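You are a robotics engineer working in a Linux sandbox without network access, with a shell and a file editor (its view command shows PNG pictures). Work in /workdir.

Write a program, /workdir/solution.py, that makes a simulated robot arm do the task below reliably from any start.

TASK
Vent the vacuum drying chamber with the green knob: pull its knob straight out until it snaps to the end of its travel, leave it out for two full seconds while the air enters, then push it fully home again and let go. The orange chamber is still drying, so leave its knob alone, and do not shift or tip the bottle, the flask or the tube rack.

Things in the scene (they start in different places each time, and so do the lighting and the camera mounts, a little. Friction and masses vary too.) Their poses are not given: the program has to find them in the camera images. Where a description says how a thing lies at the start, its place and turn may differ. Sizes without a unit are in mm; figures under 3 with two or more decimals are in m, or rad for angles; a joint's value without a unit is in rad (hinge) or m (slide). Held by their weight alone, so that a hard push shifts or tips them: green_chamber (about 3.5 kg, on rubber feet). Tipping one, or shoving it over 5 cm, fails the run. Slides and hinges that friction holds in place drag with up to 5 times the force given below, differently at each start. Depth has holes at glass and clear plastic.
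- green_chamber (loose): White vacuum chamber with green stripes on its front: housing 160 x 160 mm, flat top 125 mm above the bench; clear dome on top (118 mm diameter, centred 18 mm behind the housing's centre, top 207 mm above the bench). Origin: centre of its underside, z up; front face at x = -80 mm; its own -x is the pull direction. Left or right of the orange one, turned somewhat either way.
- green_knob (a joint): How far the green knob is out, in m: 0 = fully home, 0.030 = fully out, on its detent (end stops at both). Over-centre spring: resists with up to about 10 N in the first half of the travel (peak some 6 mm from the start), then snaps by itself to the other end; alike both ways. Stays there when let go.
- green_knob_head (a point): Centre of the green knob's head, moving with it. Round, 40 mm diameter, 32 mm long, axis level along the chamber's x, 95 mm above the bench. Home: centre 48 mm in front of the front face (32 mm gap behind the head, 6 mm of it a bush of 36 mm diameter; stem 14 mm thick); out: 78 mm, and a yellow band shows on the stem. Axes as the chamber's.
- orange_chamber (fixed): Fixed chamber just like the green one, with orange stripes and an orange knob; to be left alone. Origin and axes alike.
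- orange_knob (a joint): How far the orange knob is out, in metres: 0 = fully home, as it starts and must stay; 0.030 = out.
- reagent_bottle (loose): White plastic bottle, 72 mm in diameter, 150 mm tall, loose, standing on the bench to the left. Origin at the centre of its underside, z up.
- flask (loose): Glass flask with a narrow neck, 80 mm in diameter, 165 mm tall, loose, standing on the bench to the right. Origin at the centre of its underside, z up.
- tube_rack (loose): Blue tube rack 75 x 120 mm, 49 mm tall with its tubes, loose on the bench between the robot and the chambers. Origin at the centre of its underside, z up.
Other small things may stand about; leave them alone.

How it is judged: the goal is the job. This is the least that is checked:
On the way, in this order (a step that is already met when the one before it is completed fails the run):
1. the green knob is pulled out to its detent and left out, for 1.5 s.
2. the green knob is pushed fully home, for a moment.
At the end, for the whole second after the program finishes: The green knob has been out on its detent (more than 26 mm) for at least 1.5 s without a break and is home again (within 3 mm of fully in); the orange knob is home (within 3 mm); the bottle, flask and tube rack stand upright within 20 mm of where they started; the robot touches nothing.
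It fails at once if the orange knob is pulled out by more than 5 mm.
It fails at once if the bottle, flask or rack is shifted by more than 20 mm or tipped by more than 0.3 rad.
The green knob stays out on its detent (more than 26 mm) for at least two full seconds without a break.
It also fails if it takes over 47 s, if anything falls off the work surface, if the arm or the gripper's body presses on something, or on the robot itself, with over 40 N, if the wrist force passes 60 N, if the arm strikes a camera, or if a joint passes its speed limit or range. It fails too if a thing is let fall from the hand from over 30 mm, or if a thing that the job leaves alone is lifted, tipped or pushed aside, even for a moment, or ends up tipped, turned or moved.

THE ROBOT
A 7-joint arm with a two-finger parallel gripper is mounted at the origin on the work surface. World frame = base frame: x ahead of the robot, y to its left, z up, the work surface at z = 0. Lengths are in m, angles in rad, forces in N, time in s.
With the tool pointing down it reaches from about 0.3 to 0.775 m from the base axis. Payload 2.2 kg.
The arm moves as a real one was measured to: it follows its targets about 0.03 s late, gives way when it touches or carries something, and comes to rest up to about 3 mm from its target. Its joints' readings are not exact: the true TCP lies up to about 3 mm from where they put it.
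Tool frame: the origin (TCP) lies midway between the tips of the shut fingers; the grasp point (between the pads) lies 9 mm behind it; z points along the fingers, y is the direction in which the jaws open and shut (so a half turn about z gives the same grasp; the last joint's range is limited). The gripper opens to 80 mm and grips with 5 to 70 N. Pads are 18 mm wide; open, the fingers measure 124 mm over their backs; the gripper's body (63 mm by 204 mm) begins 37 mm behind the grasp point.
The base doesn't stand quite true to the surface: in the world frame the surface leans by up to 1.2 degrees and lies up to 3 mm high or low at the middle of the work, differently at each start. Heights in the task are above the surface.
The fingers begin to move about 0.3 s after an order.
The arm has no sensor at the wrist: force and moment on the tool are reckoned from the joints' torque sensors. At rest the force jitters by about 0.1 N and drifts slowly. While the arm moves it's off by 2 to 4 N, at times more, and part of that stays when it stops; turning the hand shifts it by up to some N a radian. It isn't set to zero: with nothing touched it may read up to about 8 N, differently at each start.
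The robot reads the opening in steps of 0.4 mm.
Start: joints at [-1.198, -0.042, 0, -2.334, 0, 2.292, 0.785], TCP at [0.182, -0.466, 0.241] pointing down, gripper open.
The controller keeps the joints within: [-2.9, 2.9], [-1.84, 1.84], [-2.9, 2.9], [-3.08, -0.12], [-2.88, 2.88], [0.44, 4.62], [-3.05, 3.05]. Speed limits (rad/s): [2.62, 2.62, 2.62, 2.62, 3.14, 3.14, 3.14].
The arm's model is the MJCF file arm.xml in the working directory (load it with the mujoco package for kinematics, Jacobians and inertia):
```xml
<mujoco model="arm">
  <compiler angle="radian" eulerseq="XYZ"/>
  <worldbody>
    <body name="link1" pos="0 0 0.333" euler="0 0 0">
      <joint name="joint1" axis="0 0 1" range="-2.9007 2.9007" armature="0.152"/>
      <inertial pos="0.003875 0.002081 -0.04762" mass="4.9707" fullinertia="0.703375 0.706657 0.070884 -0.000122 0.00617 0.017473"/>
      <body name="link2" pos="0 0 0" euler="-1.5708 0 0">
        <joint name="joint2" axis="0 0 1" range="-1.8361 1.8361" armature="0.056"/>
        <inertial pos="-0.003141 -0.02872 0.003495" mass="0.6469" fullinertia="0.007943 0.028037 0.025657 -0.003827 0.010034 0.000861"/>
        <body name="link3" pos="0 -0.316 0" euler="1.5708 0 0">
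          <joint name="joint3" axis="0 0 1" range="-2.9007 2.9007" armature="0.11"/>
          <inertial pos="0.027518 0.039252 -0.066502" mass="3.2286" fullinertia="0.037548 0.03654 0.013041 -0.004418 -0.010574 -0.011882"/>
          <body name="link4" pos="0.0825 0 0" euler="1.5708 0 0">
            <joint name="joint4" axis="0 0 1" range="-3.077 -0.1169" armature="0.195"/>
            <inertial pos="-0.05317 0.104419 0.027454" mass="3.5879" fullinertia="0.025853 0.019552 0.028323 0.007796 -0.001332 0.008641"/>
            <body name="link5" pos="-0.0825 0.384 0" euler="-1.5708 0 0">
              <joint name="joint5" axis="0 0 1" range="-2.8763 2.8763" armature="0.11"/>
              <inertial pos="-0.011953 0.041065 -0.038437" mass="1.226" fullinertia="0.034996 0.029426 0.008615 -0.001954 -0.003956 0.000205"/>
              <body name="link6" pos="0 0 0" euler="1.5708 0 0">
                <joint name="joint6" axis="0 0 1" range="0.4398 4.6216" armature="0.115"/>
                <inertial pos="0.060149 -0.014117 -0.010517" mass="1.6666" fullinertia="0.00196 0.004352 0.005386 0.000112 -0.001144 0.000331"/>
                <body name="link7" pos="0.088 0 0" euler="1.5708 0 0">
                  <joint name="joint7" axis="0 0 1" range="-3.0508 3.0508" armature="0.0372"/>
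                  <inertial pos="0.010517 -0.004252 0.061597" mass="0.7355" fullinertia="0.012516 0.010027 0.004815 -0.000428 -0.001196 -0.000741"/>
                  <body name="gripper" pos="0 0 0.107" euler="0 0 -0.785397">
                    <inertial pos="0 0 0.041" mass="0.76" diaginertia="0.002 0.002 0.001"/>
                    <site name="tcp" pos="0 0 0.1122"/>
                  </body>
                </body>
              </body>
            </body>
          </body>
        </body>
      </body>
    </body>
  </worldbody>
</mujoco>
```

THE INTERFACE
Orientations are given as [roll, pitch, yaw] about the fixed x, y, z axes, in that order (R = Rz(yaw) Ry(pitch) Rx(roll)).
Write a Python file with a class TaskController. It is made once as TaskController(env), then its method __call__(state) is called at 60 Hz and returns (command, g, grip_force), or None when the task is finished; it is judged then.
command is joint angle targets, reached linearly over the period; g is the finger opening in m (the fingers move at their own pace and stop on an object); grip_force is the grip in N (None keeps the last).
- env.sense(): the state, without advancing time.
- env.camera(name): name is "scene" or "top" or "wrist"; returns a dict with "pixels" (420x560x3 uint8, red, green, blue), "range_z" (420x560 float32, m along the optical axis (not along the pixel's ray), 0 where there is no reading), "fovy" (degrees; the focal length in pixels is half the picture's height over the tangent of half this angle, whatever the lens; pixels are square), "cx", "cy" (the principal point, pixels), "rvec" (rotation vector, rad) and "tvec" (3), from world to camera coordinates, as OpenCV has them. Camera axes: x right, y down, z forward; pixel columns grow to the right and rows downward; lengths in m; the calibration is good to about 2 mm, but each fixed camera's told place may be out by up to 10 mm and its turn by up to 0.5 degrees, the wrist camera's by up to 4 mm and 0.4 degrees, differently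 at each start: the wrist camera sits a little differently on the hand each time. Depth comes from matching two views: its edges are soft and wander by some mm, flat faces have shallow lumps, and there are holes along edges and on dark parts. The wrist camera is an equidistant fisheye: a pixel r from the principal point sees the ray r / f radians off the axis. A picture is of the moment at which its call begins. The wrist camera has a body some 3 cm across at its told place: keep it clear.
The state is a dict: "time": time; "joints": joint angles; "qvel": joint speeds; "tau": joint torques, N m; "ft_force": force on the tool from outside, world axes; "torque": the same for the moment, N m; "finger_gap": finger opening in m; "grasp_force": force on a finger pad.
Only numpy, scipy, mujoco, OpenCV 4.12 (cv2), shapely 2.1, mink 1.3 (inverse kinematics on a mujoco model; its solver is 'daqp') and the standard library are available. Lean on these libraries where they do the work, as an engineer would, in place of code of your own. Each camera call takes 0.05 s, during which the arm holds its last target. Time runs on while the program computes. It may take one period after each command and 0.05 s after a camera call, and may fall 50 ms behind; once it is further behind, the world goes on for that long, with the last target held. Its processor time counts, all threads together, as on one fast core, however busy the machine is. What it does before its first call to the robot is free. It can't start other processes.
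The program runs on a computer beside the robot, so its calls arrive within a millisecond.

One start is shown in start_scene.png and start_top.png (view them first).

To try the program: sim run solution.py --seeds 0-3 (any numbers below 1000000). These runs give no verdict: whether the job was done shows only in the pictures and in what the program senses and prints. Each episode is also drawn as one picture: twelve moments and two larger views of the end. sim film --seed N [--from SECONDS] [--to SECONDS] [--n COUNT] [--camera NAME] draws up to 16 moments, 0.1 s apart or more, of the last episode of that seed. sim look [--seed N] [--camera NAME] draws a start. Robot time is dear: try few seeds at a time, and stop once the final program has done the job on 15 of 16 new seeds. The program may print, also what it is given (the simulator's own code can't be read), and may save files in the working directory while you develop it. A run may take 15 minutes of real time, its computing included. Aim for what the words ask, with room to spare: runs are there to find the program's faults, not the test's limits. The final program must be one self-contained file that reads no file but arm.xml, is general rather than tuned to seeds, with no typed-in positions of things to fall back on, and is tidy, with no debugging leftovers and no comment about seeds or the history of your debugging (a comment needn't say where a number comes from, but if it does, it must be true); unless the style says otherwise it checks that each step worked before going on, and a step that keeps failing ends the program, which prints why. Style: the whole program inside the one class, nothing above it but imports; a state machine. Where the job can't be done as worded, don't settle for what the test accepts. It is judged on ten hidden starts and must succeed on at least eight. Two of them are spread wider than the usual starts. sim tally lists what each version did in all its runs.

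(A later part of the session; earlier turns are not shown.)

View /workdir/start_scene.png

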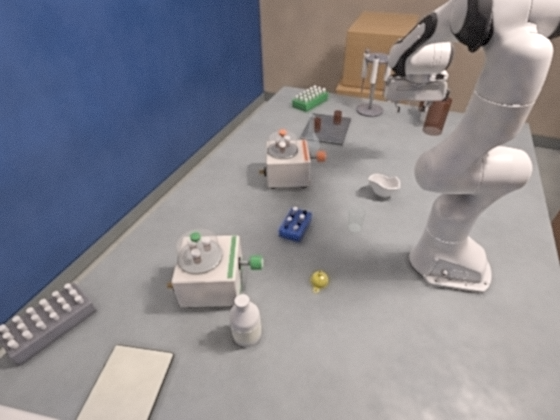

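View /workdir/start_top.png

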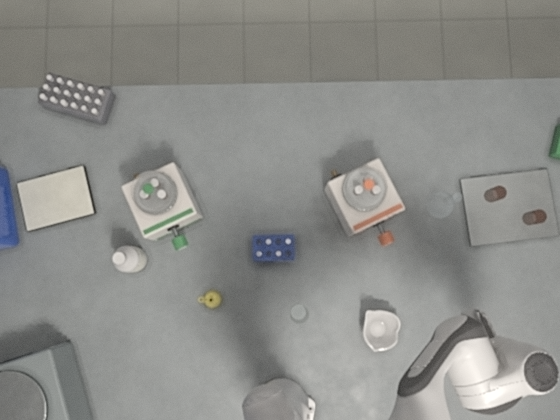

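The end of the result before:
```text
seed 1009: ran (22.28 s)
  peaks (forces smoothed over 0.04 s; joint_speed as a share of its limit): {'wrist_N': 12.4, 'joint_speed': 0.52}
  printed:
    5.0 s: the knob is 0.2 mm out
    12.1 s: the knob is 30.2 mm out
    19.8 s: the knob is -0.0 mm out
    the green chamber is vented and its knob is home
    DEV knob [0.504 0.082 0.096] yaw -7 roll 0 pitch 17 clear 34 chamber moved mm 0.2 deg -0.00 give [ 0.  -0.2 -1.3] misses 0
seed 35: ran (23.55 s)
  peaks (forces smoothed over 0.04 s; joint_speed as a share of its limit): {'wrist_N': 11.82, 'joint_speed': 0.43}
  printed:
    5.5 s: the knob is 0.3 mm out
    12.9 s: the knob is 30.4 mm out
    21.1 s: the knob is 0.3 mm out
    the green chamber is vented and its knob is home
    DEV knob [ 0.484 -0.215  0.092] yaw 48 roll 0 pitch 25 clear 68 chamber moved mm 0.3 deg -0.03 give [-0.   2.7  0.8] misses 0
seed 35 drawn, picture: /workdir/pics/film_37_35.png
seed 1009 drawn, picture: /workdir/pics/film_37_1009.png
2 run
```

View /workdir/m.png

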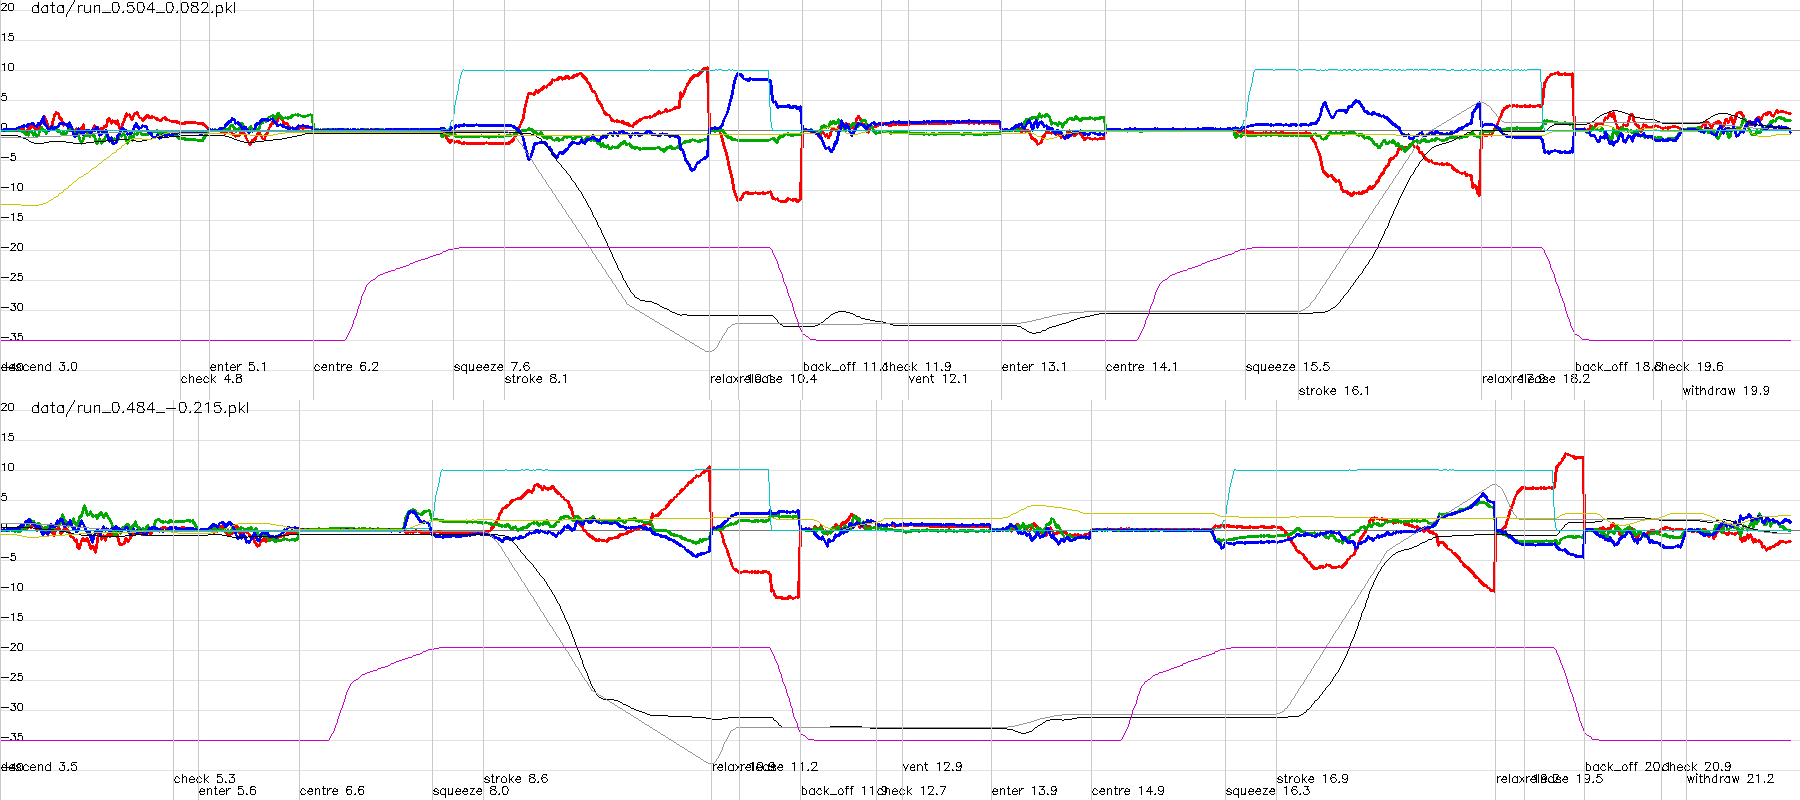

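```bash
cd /workdir; sim run solution.py --seeds 2000-2007 | grep -v drawn;  sim run solution.py --seeds 2008-2015 | grep -v drawn; for s in $(seq 2000 2015); do cp $(sim look --seed $s --camera top | awk '{print $2}') data/start_$s.png; done; python - <<'E'
import cv2,glob,numpy as np
T=[];W=[]
for s in range(2000,2016):
    f=cv2.imread(sorted(glob.glob(f'pics/film_*_{s}.png'))[-1]);a=cv2.imread(f'data/start_{s}.png')
    b=cv2.resize(f[675:,600:],(560,420),interpolation=cv2.INTER_AREA)
    ga,gb=[cv2.cvtColor(x,cv2.COLOR_BGR2GRAY) for x in(a,b)]
    T.append(cv2.putText(np.dstack([gb,gb,ga])[80:370,30:530].copy(),str(s),(5,20),0,.7,(0,255,255),2))
    W.append(cv2.putText(cv2.resize(f[675:,:600],(480,360)),str(s),(5,20),0,.7,(0,255,255),2))
cv2.imwrite('m.png',np.vstack([np.hstack(T[i:i+4]) for i in range(0,16,4)]))
cv2.imwrite('m2.png',np.vstack([np.hstack(W[i:i+4]) for i in range(0,16,4)]))
E
```

View /workdir/m.png

View /workdir/m2.png

```text
seed 2000: ran (21.78 s, 0.07 s of it while the program computed)
  peaks (forces smoothed over 0.04 s; joint_speed as a share of its limit): {'wrist_N': 10.97, 'joint_speed': 0.52}
  printed:
    4.5 s: the knob is 0.3 mm out
    11.5 s: the knob is 30.4 mm out
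    19.3 s: the knob is 0.3 mm out
    the green chamber is vented and its knob is home
seed 2001: ran (22.07 s, 0.13 s of it while the program computed)
  peaks (forces smoothed over 0.04 s; joint_speed as a share of its limit): {'wrist_N': 11.7, 'joint_speed': 0.41}
  printed:
    4.7 s: the knob is -0.1 mm out
    11.8 s: the knob is 30.0 mm out
    19.6 s: the knob is -0.1 mm out
    the green chamber is vented and its knob is home
seed 2002: ran (21.62 s)
  peaks (forces smoothed over 0.04 s; joint_speed as a share of its limit): {'wrist_N': 12.26, 'joint_speed': 0.5}
  printed:
    4.4 s: the knob is -0.1 mm out
    11.4 s: the knob is 29.7 mm out
    19.2 s: the knob is -0.3 mm out
    the green chamber is vented and its knob is home
seed 2003: ran (1.55 s)
  peaks (forces smoothed over 0.04 s; joint_speed as a share of its limit): {'wrist_N': 0.13, 'joint_speed': 0.0}
  printed:
    giving up in state 'survey': the hand has no clear way to the green knob
seed 2004: ran (21.67 s)
  peaks (forces smoothed over 0.04 s; joint_speed as a share of its limit): {'wrist_N': 11.37, 'joint_speed': 0.53}
  printed:
    4.5 s: the knob is 0.1 mm out
    11.4 s: the knob is 30.1 mm out
    19.2 s: the knob is 0.2 mm out
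    the green chamber is vented and its knob is home
seed 2005: ran (22.73 s)
  peaks (forces smoothed over 0.04 s; joint_speed as a share of its limit): {'wrist_N': 11.89, 'joint_speed': 0.52}
  printed:
    5.4 s: the knob is 0.2 mm out
    12.4 s: the knob is 29.9 mm out
    20.3 s: the knob is 0.3 mm out
    the green chamber is vented and its knob is home
seed 2006: ran (22.82 s)
  peaks (forces smoothed over 0.04 s; joint_speed as a share of its limit): {'wrist_N': 12.94, 'joint_speed': 0.52}
  printed:
    5.6 s: the knob is -0.2 mm out
    12.5 s: the knob is 30.0 mm out
    20.4 s: the knob is -0.0 mm out
    the green chamber is vented and its knob is home
seed 2007: ran (22.22 s)
  peaks (forces smoothed over 0.04 s; joint_speed as a share of its limit): {'wrist_N': 11.53, 'joint_speed': 0.52}
  printed:
    4.7 s: the knob is 0.1 mm out
    11.9 s: the knob is 29.9 mm out
    19.8 s: the knob is -0.1 mm out
    the green chamber is vented and its knob is home
8 run
seed 2008: ran (21.48 s)
  peaks (forces smoothed over 0.04 s; joint_speed as a share of its limit): {'wrist_N': 11.34, 'joint_speed': 0.49}
  printed:
    4.4 s: the knob is 0.2 mm out
    11.3 s: the knob is 30.3 mm out
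    19.0 s: the knob is 0.3 mm out
    the green chamber is vented and its knob is home
seed 2009: ran (22.85 s)
  peaks (forces smoothed over 0.04 s; joint_speed as a share of its limit): {'wrist_N': 8.68, 'joint_speed': 0.52}
  printed:
    5.7 s: the knob is 0.3 mm out
    12.6 s: the knob is 30.1 mm out
    20.4 s: the knob is 0.1 mm out
    the green chamber is vented and its knob is home
seed 2010: ran (22.57 s, 0.05 s of it while the program computed)
  peaks (forces smoothed over 0.04 s; joint_speed as a share of its limit): {'wrist_N': 11.6, 'joint_speed': 0.52}
  printed:
    5.5 s: the knob is 0.4 mm out
    12.4 s: the knob is 30.3 mm out
    20.1 s: the knob is 0.4 mm out
    the green chamber is vented and its knob is home
seed 2011: ran (21.88 s, 0.08 s of it while the program computed)
  peaks (forces smoothed over 0.04 s; joint_speed as a share of its limit): {'wrist_N': 11.83, 'joint_speed': 0.52}
  printed:
    4.7 s: the knob is 0.5 mm out
    11.6 s: the knob is 30.5 mm out
    19.4 s: the knob is 0.4 mm out
    the green chamber is vented and its knob is home
seed 2012: ran (22.68 s)
  peaks (forces smoothed over 0.04 s; joint_speed as a share of its limit): {'wrist_N': 10.89, 'joint_speed': 0.52}
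  printed:
    5.2 s: the knob is -0.1 mm out
    12.3 s: the knob is 30.0 mm out
    20.2 s: the knob is -0.3 mm out
    the green chamber is vented and its knob is home
seed 2013: ran (22.98 s)
  peaks (forces smoothed over 0.04 s; joint_speed as a share of its limit): {'wrist_N': 11.87, 'joint_speed': 0.42}
  printed:
    5.1 s: the knob is 0.2 mm out
    12.3 s: the knob is 30.2 mm out
    20.5 s: the knob is 0.1 mm out
    the green chamber is vented and its knob is home
seed 2014: ran (22.7 s)
  peaks (forces smoothed over 0.04 s; joint_speed as a share of its limit): {'wrist_N': 12.8, 'joint_speed': 0.52}
  printed:
    5.5 s: the knob is 0.1 mm out
    12.3 s: the knob is 30.1 mm out
    20.2 s: the knob is -0.2 mm out
    the green chamber is vented and its knob is home
seed 2015: ran (22.63 s)
  peaks (forces smoothed over 0.04 s; joint_speed as a share of its limit): {'wrist_N': 13.04, 'joint_speed': 0.42}
  printed:
    4.9 s: the knob is 0.4 mm out
    12.0 s: the knob is 30.5 mm out
    20.2 s: the knob is 0.2 mm out
    the green chamber is vented and its knob is home
8 run
```

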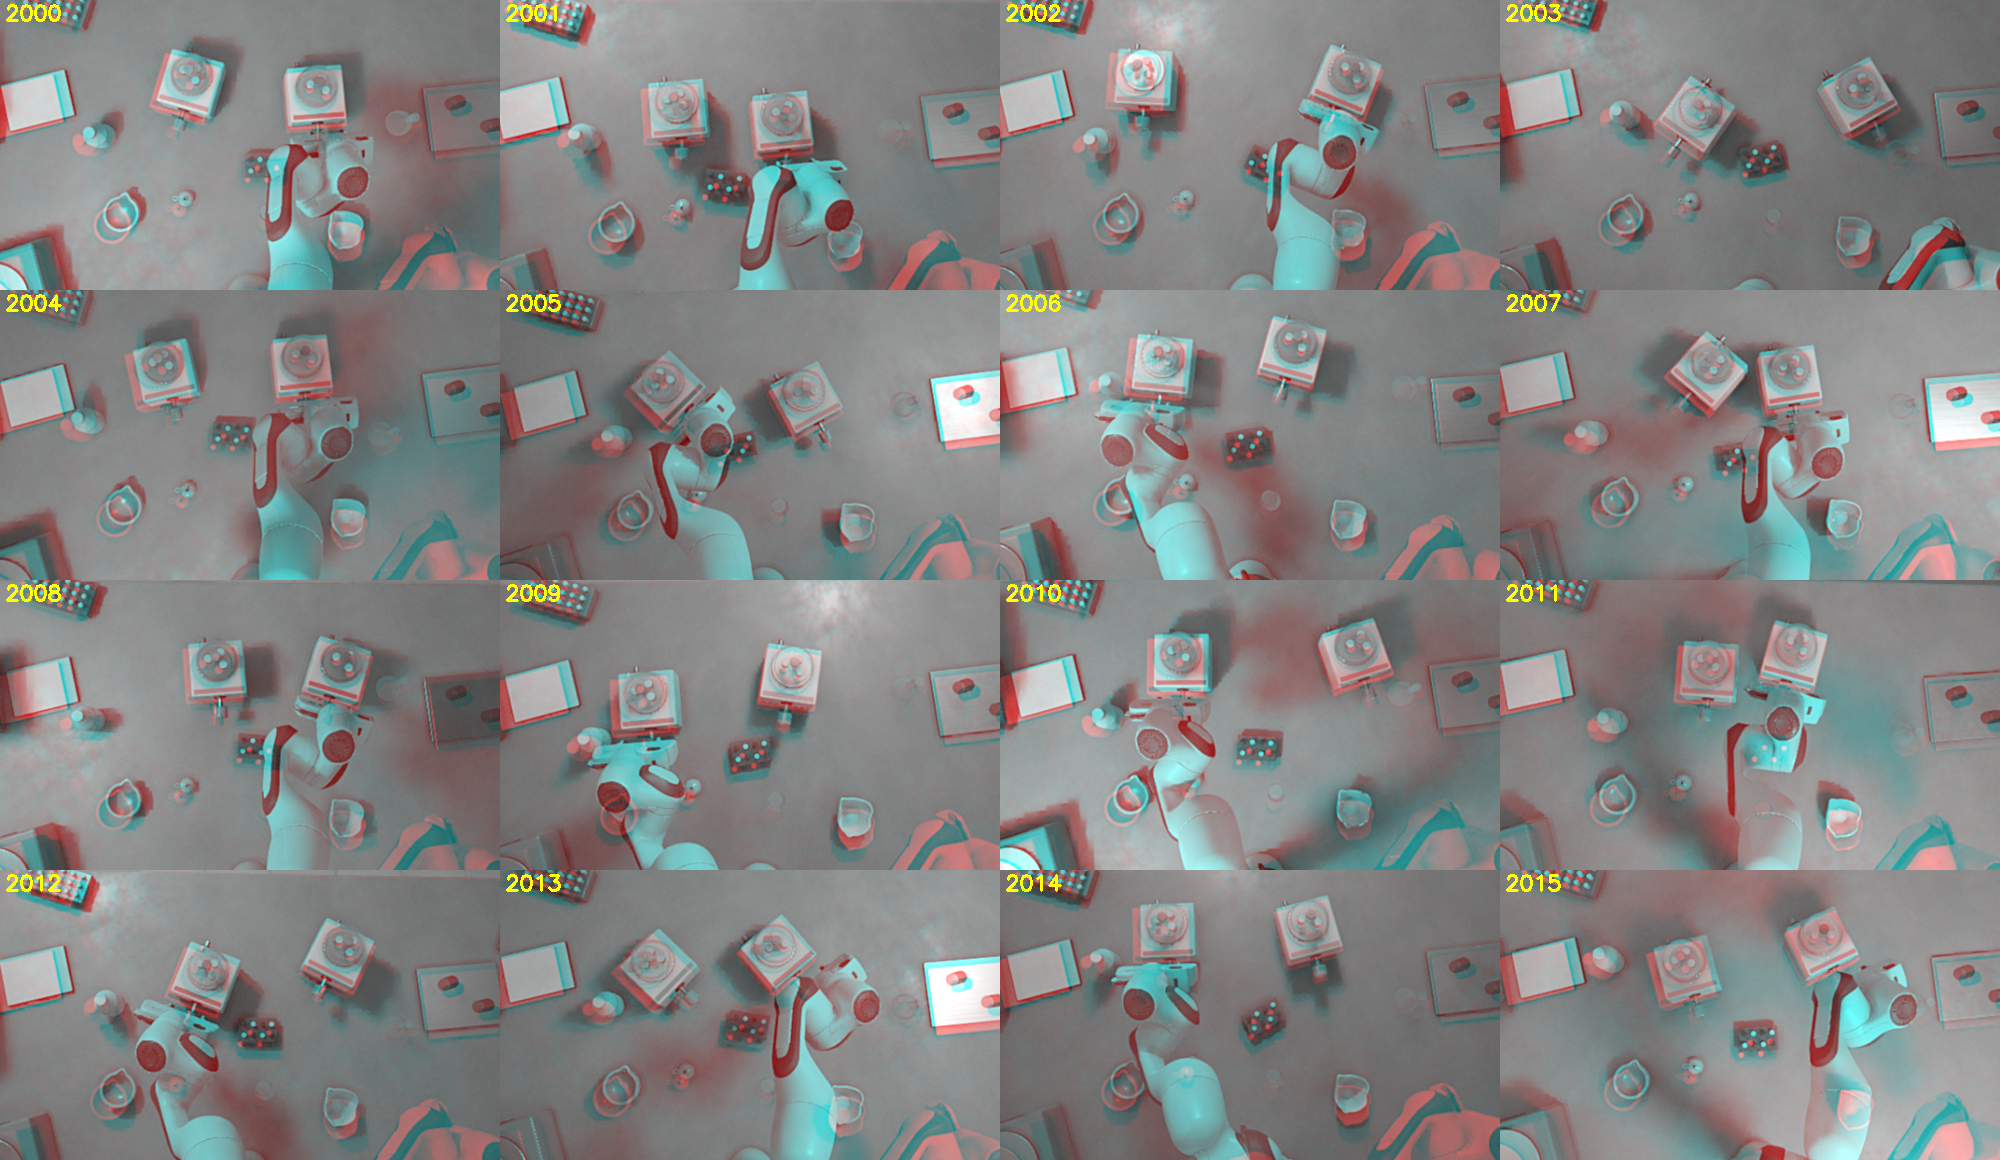

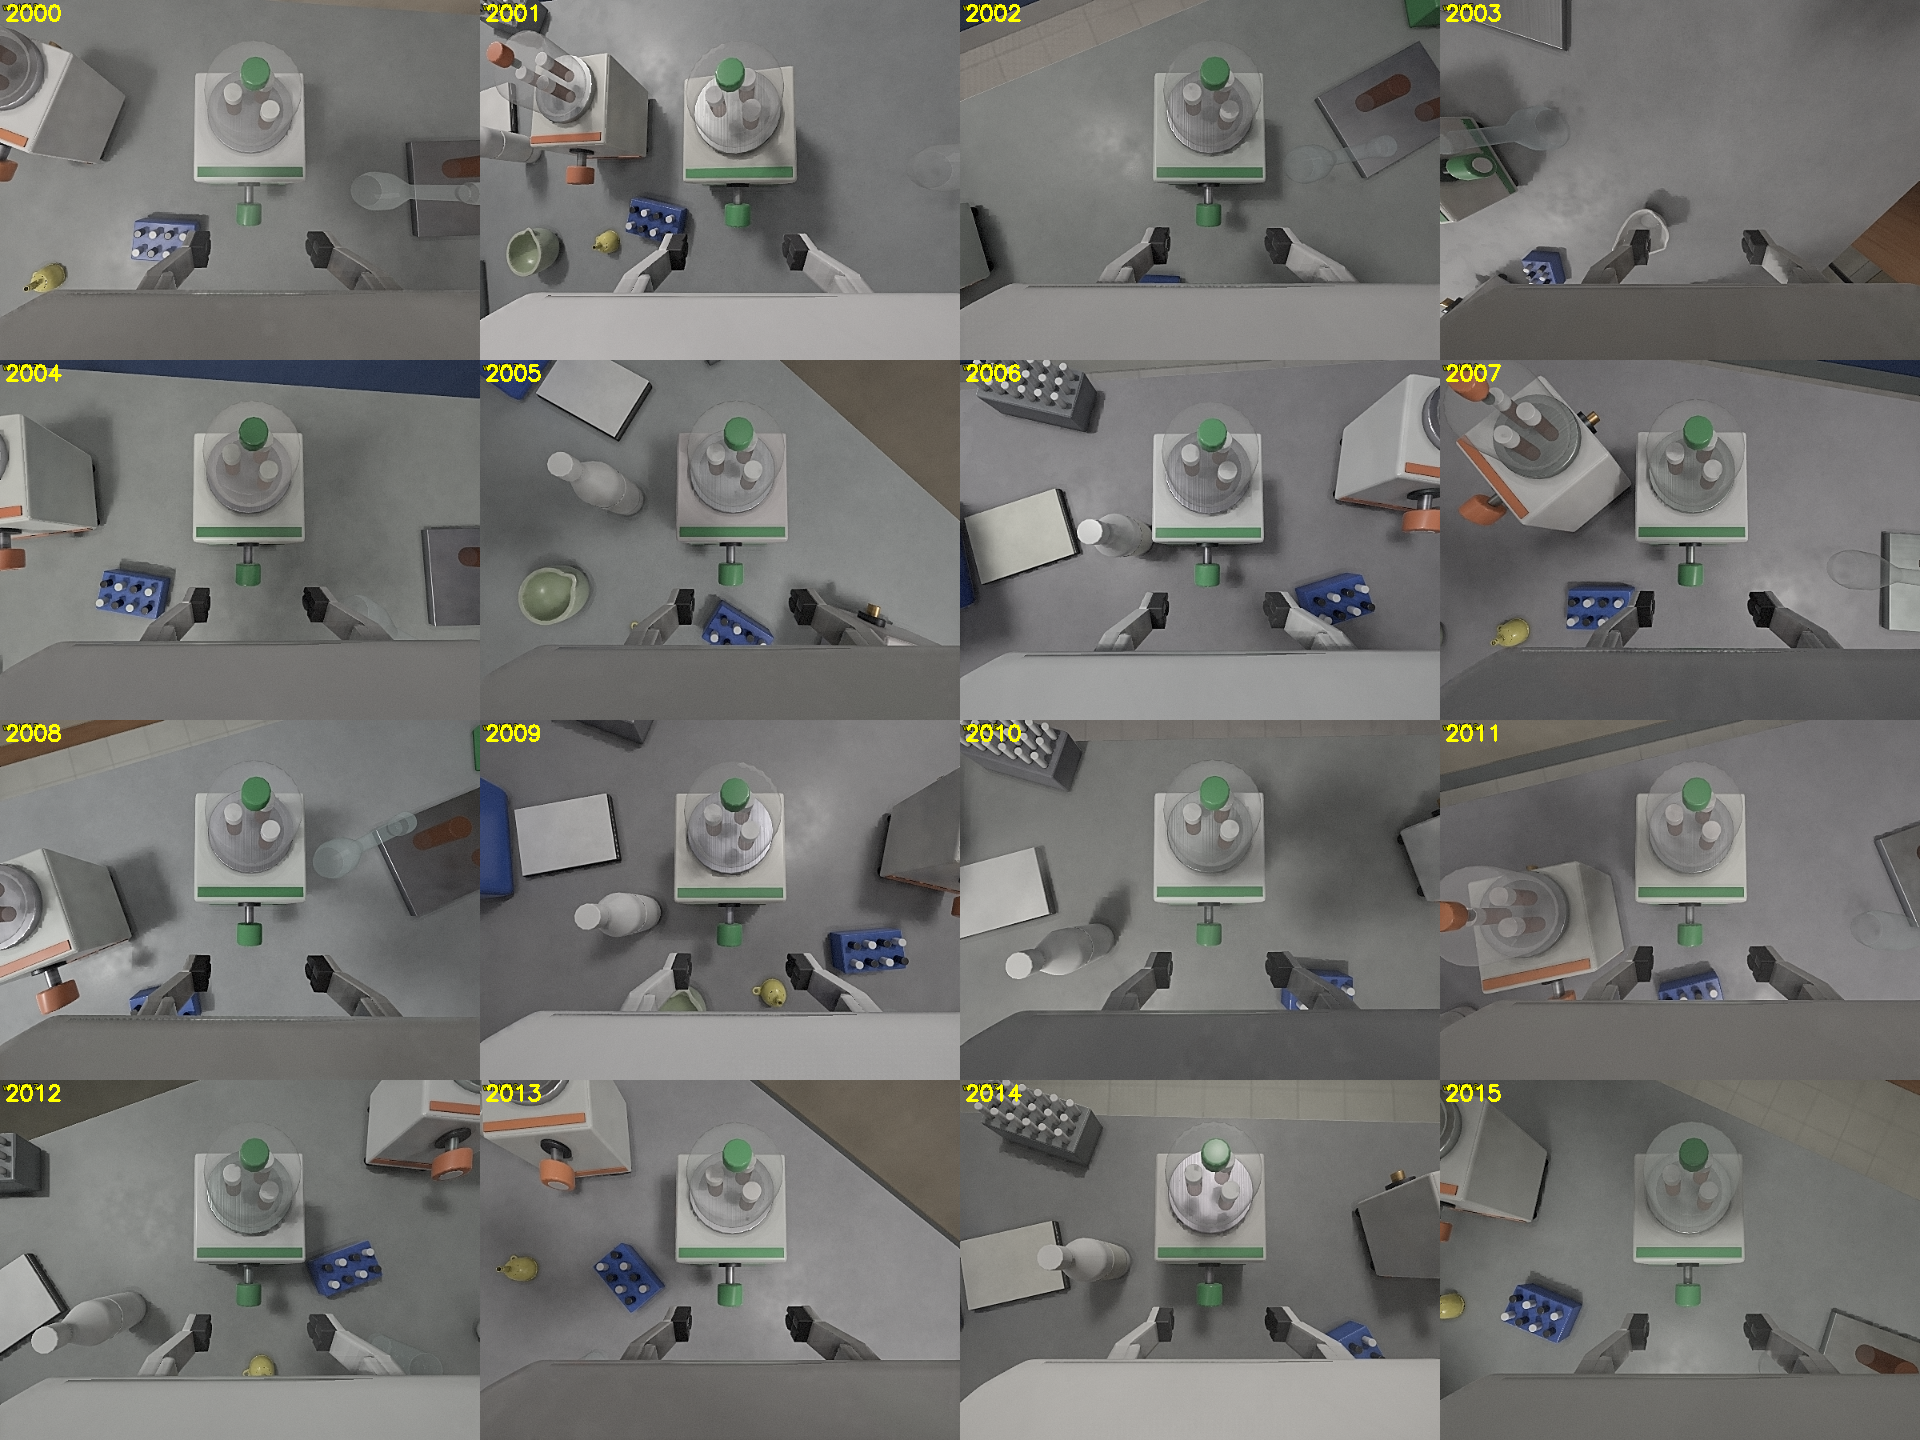

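```bash
cd /workdir; for s in $(seq 2000 2015); do o=$(sim film --seed $s --n 2 --camera top); f=$(echo "$o" | grep -o '/workdir/pics/[^ ]*png' | tail -1); cp $f data/ends_$s.png; done; echo "$o"; python - <<'E'
import cv2,numpy as np
print(cv2.imread('data/ends_2000.png').shape)
a=cv2.imread('data/start_2003.png')[110:290,320:500]
cv2.imwrite('m2.png',cv2.resize(cv2.convertScaleAbs(a,alpha=2,beta=-100),None,fx=4,fy=4,interpolation=cv2.INTER_CUBIC))
E
sim tally solution.py
```

View /workdir/m2.png

View /workdir/data/ends_2000.png

```text
picture: /workdir/pics/part_15_2015.png
(450, 1200, 3)
version 1, probe0.py: 3 runs, on seeds 0-2; peak wrist force 0 N, highest fall 0 mm, largest shift of a thing to be left alone 0 mm
version 2, probe1.py: 3 runs, on seeds 0-2; peak wrist force 2 N, highest fall 0 mm, largest shift of a thing to be left alone 0 mm
version 3, dev.py: 3 runs, on seeds 0-2; peak wrist force 10 N, highest fall 0 mm, largest shift of a thing to be left alone 0 mm
version 4, dev.py: 4 runs, on seeds 21,26,34-35; peak wrist force 10 N, highest fall 0 mm, largest shift of a thing to be left alone 0 mm
version 5, dev.py: 2 runs, on seeds 25,27; peak wrist force 11 N, highest fall 0 mm, largest shift of a thing to be left alone 0 mm
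version 6, solution.py: 16 runs, on seeds 1000-1015; peak wrist force 11 N, highest fall 0 mm, largest shift of a thing to be left alone 0 mm
version 7, dev.py: 1 runs, on seeds 1009; peak wrist force 11 N, highest fall 0 mm, largest shift of a thing to be left alone 0 mm
version 8, dev.py: 3 runs, on seeds 35,1005,1009; peak wrist force 13 N, highest fall 0 mm, largest shift of a thing to be left alone 0 mm
version 9, dev.py: 2 runs, on seeds 35,1009; peak wrist force 12 N, highest fall 0 mm, largest shift of a thing to be left alone 0 mm
version 10, solution.py as it stands: 16 runs, on seeds 2000-2015; peak wrist force 13 N, highest fall 0 mm, largest shift of a thing to be left alone 0 mm
```

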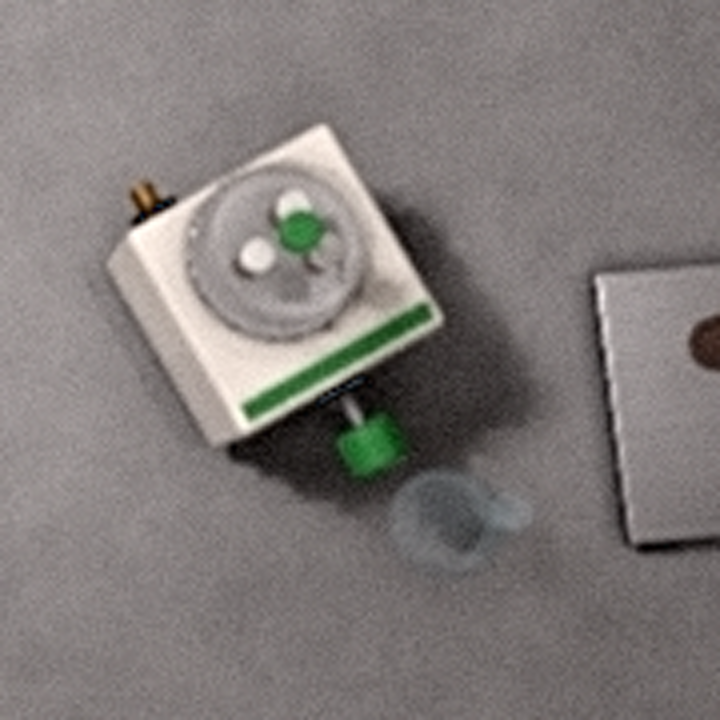

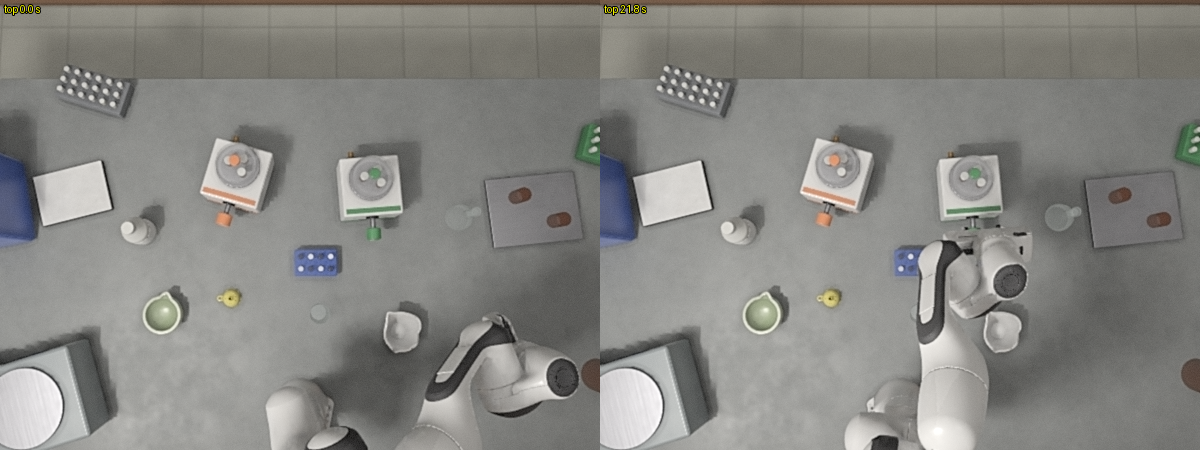

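```bash
cd /workdir; rm -rf data __pycache__ an.py an2.py dev.py devtail.py glass.py off.py plot.py probe0.py probe1.py sweep.py m.png m2.png; ls; sim tally solution.py | tail -1
```

```text
arm.xml
pics
solution.py
start_scene.png
start_top.png
version 10, solution.py as it stands: 16 runs, on seeds 2000-2015; peak wrist force 13 N, highest fall 0 mm, largest shift of a thing to be left alone 0 mm
```

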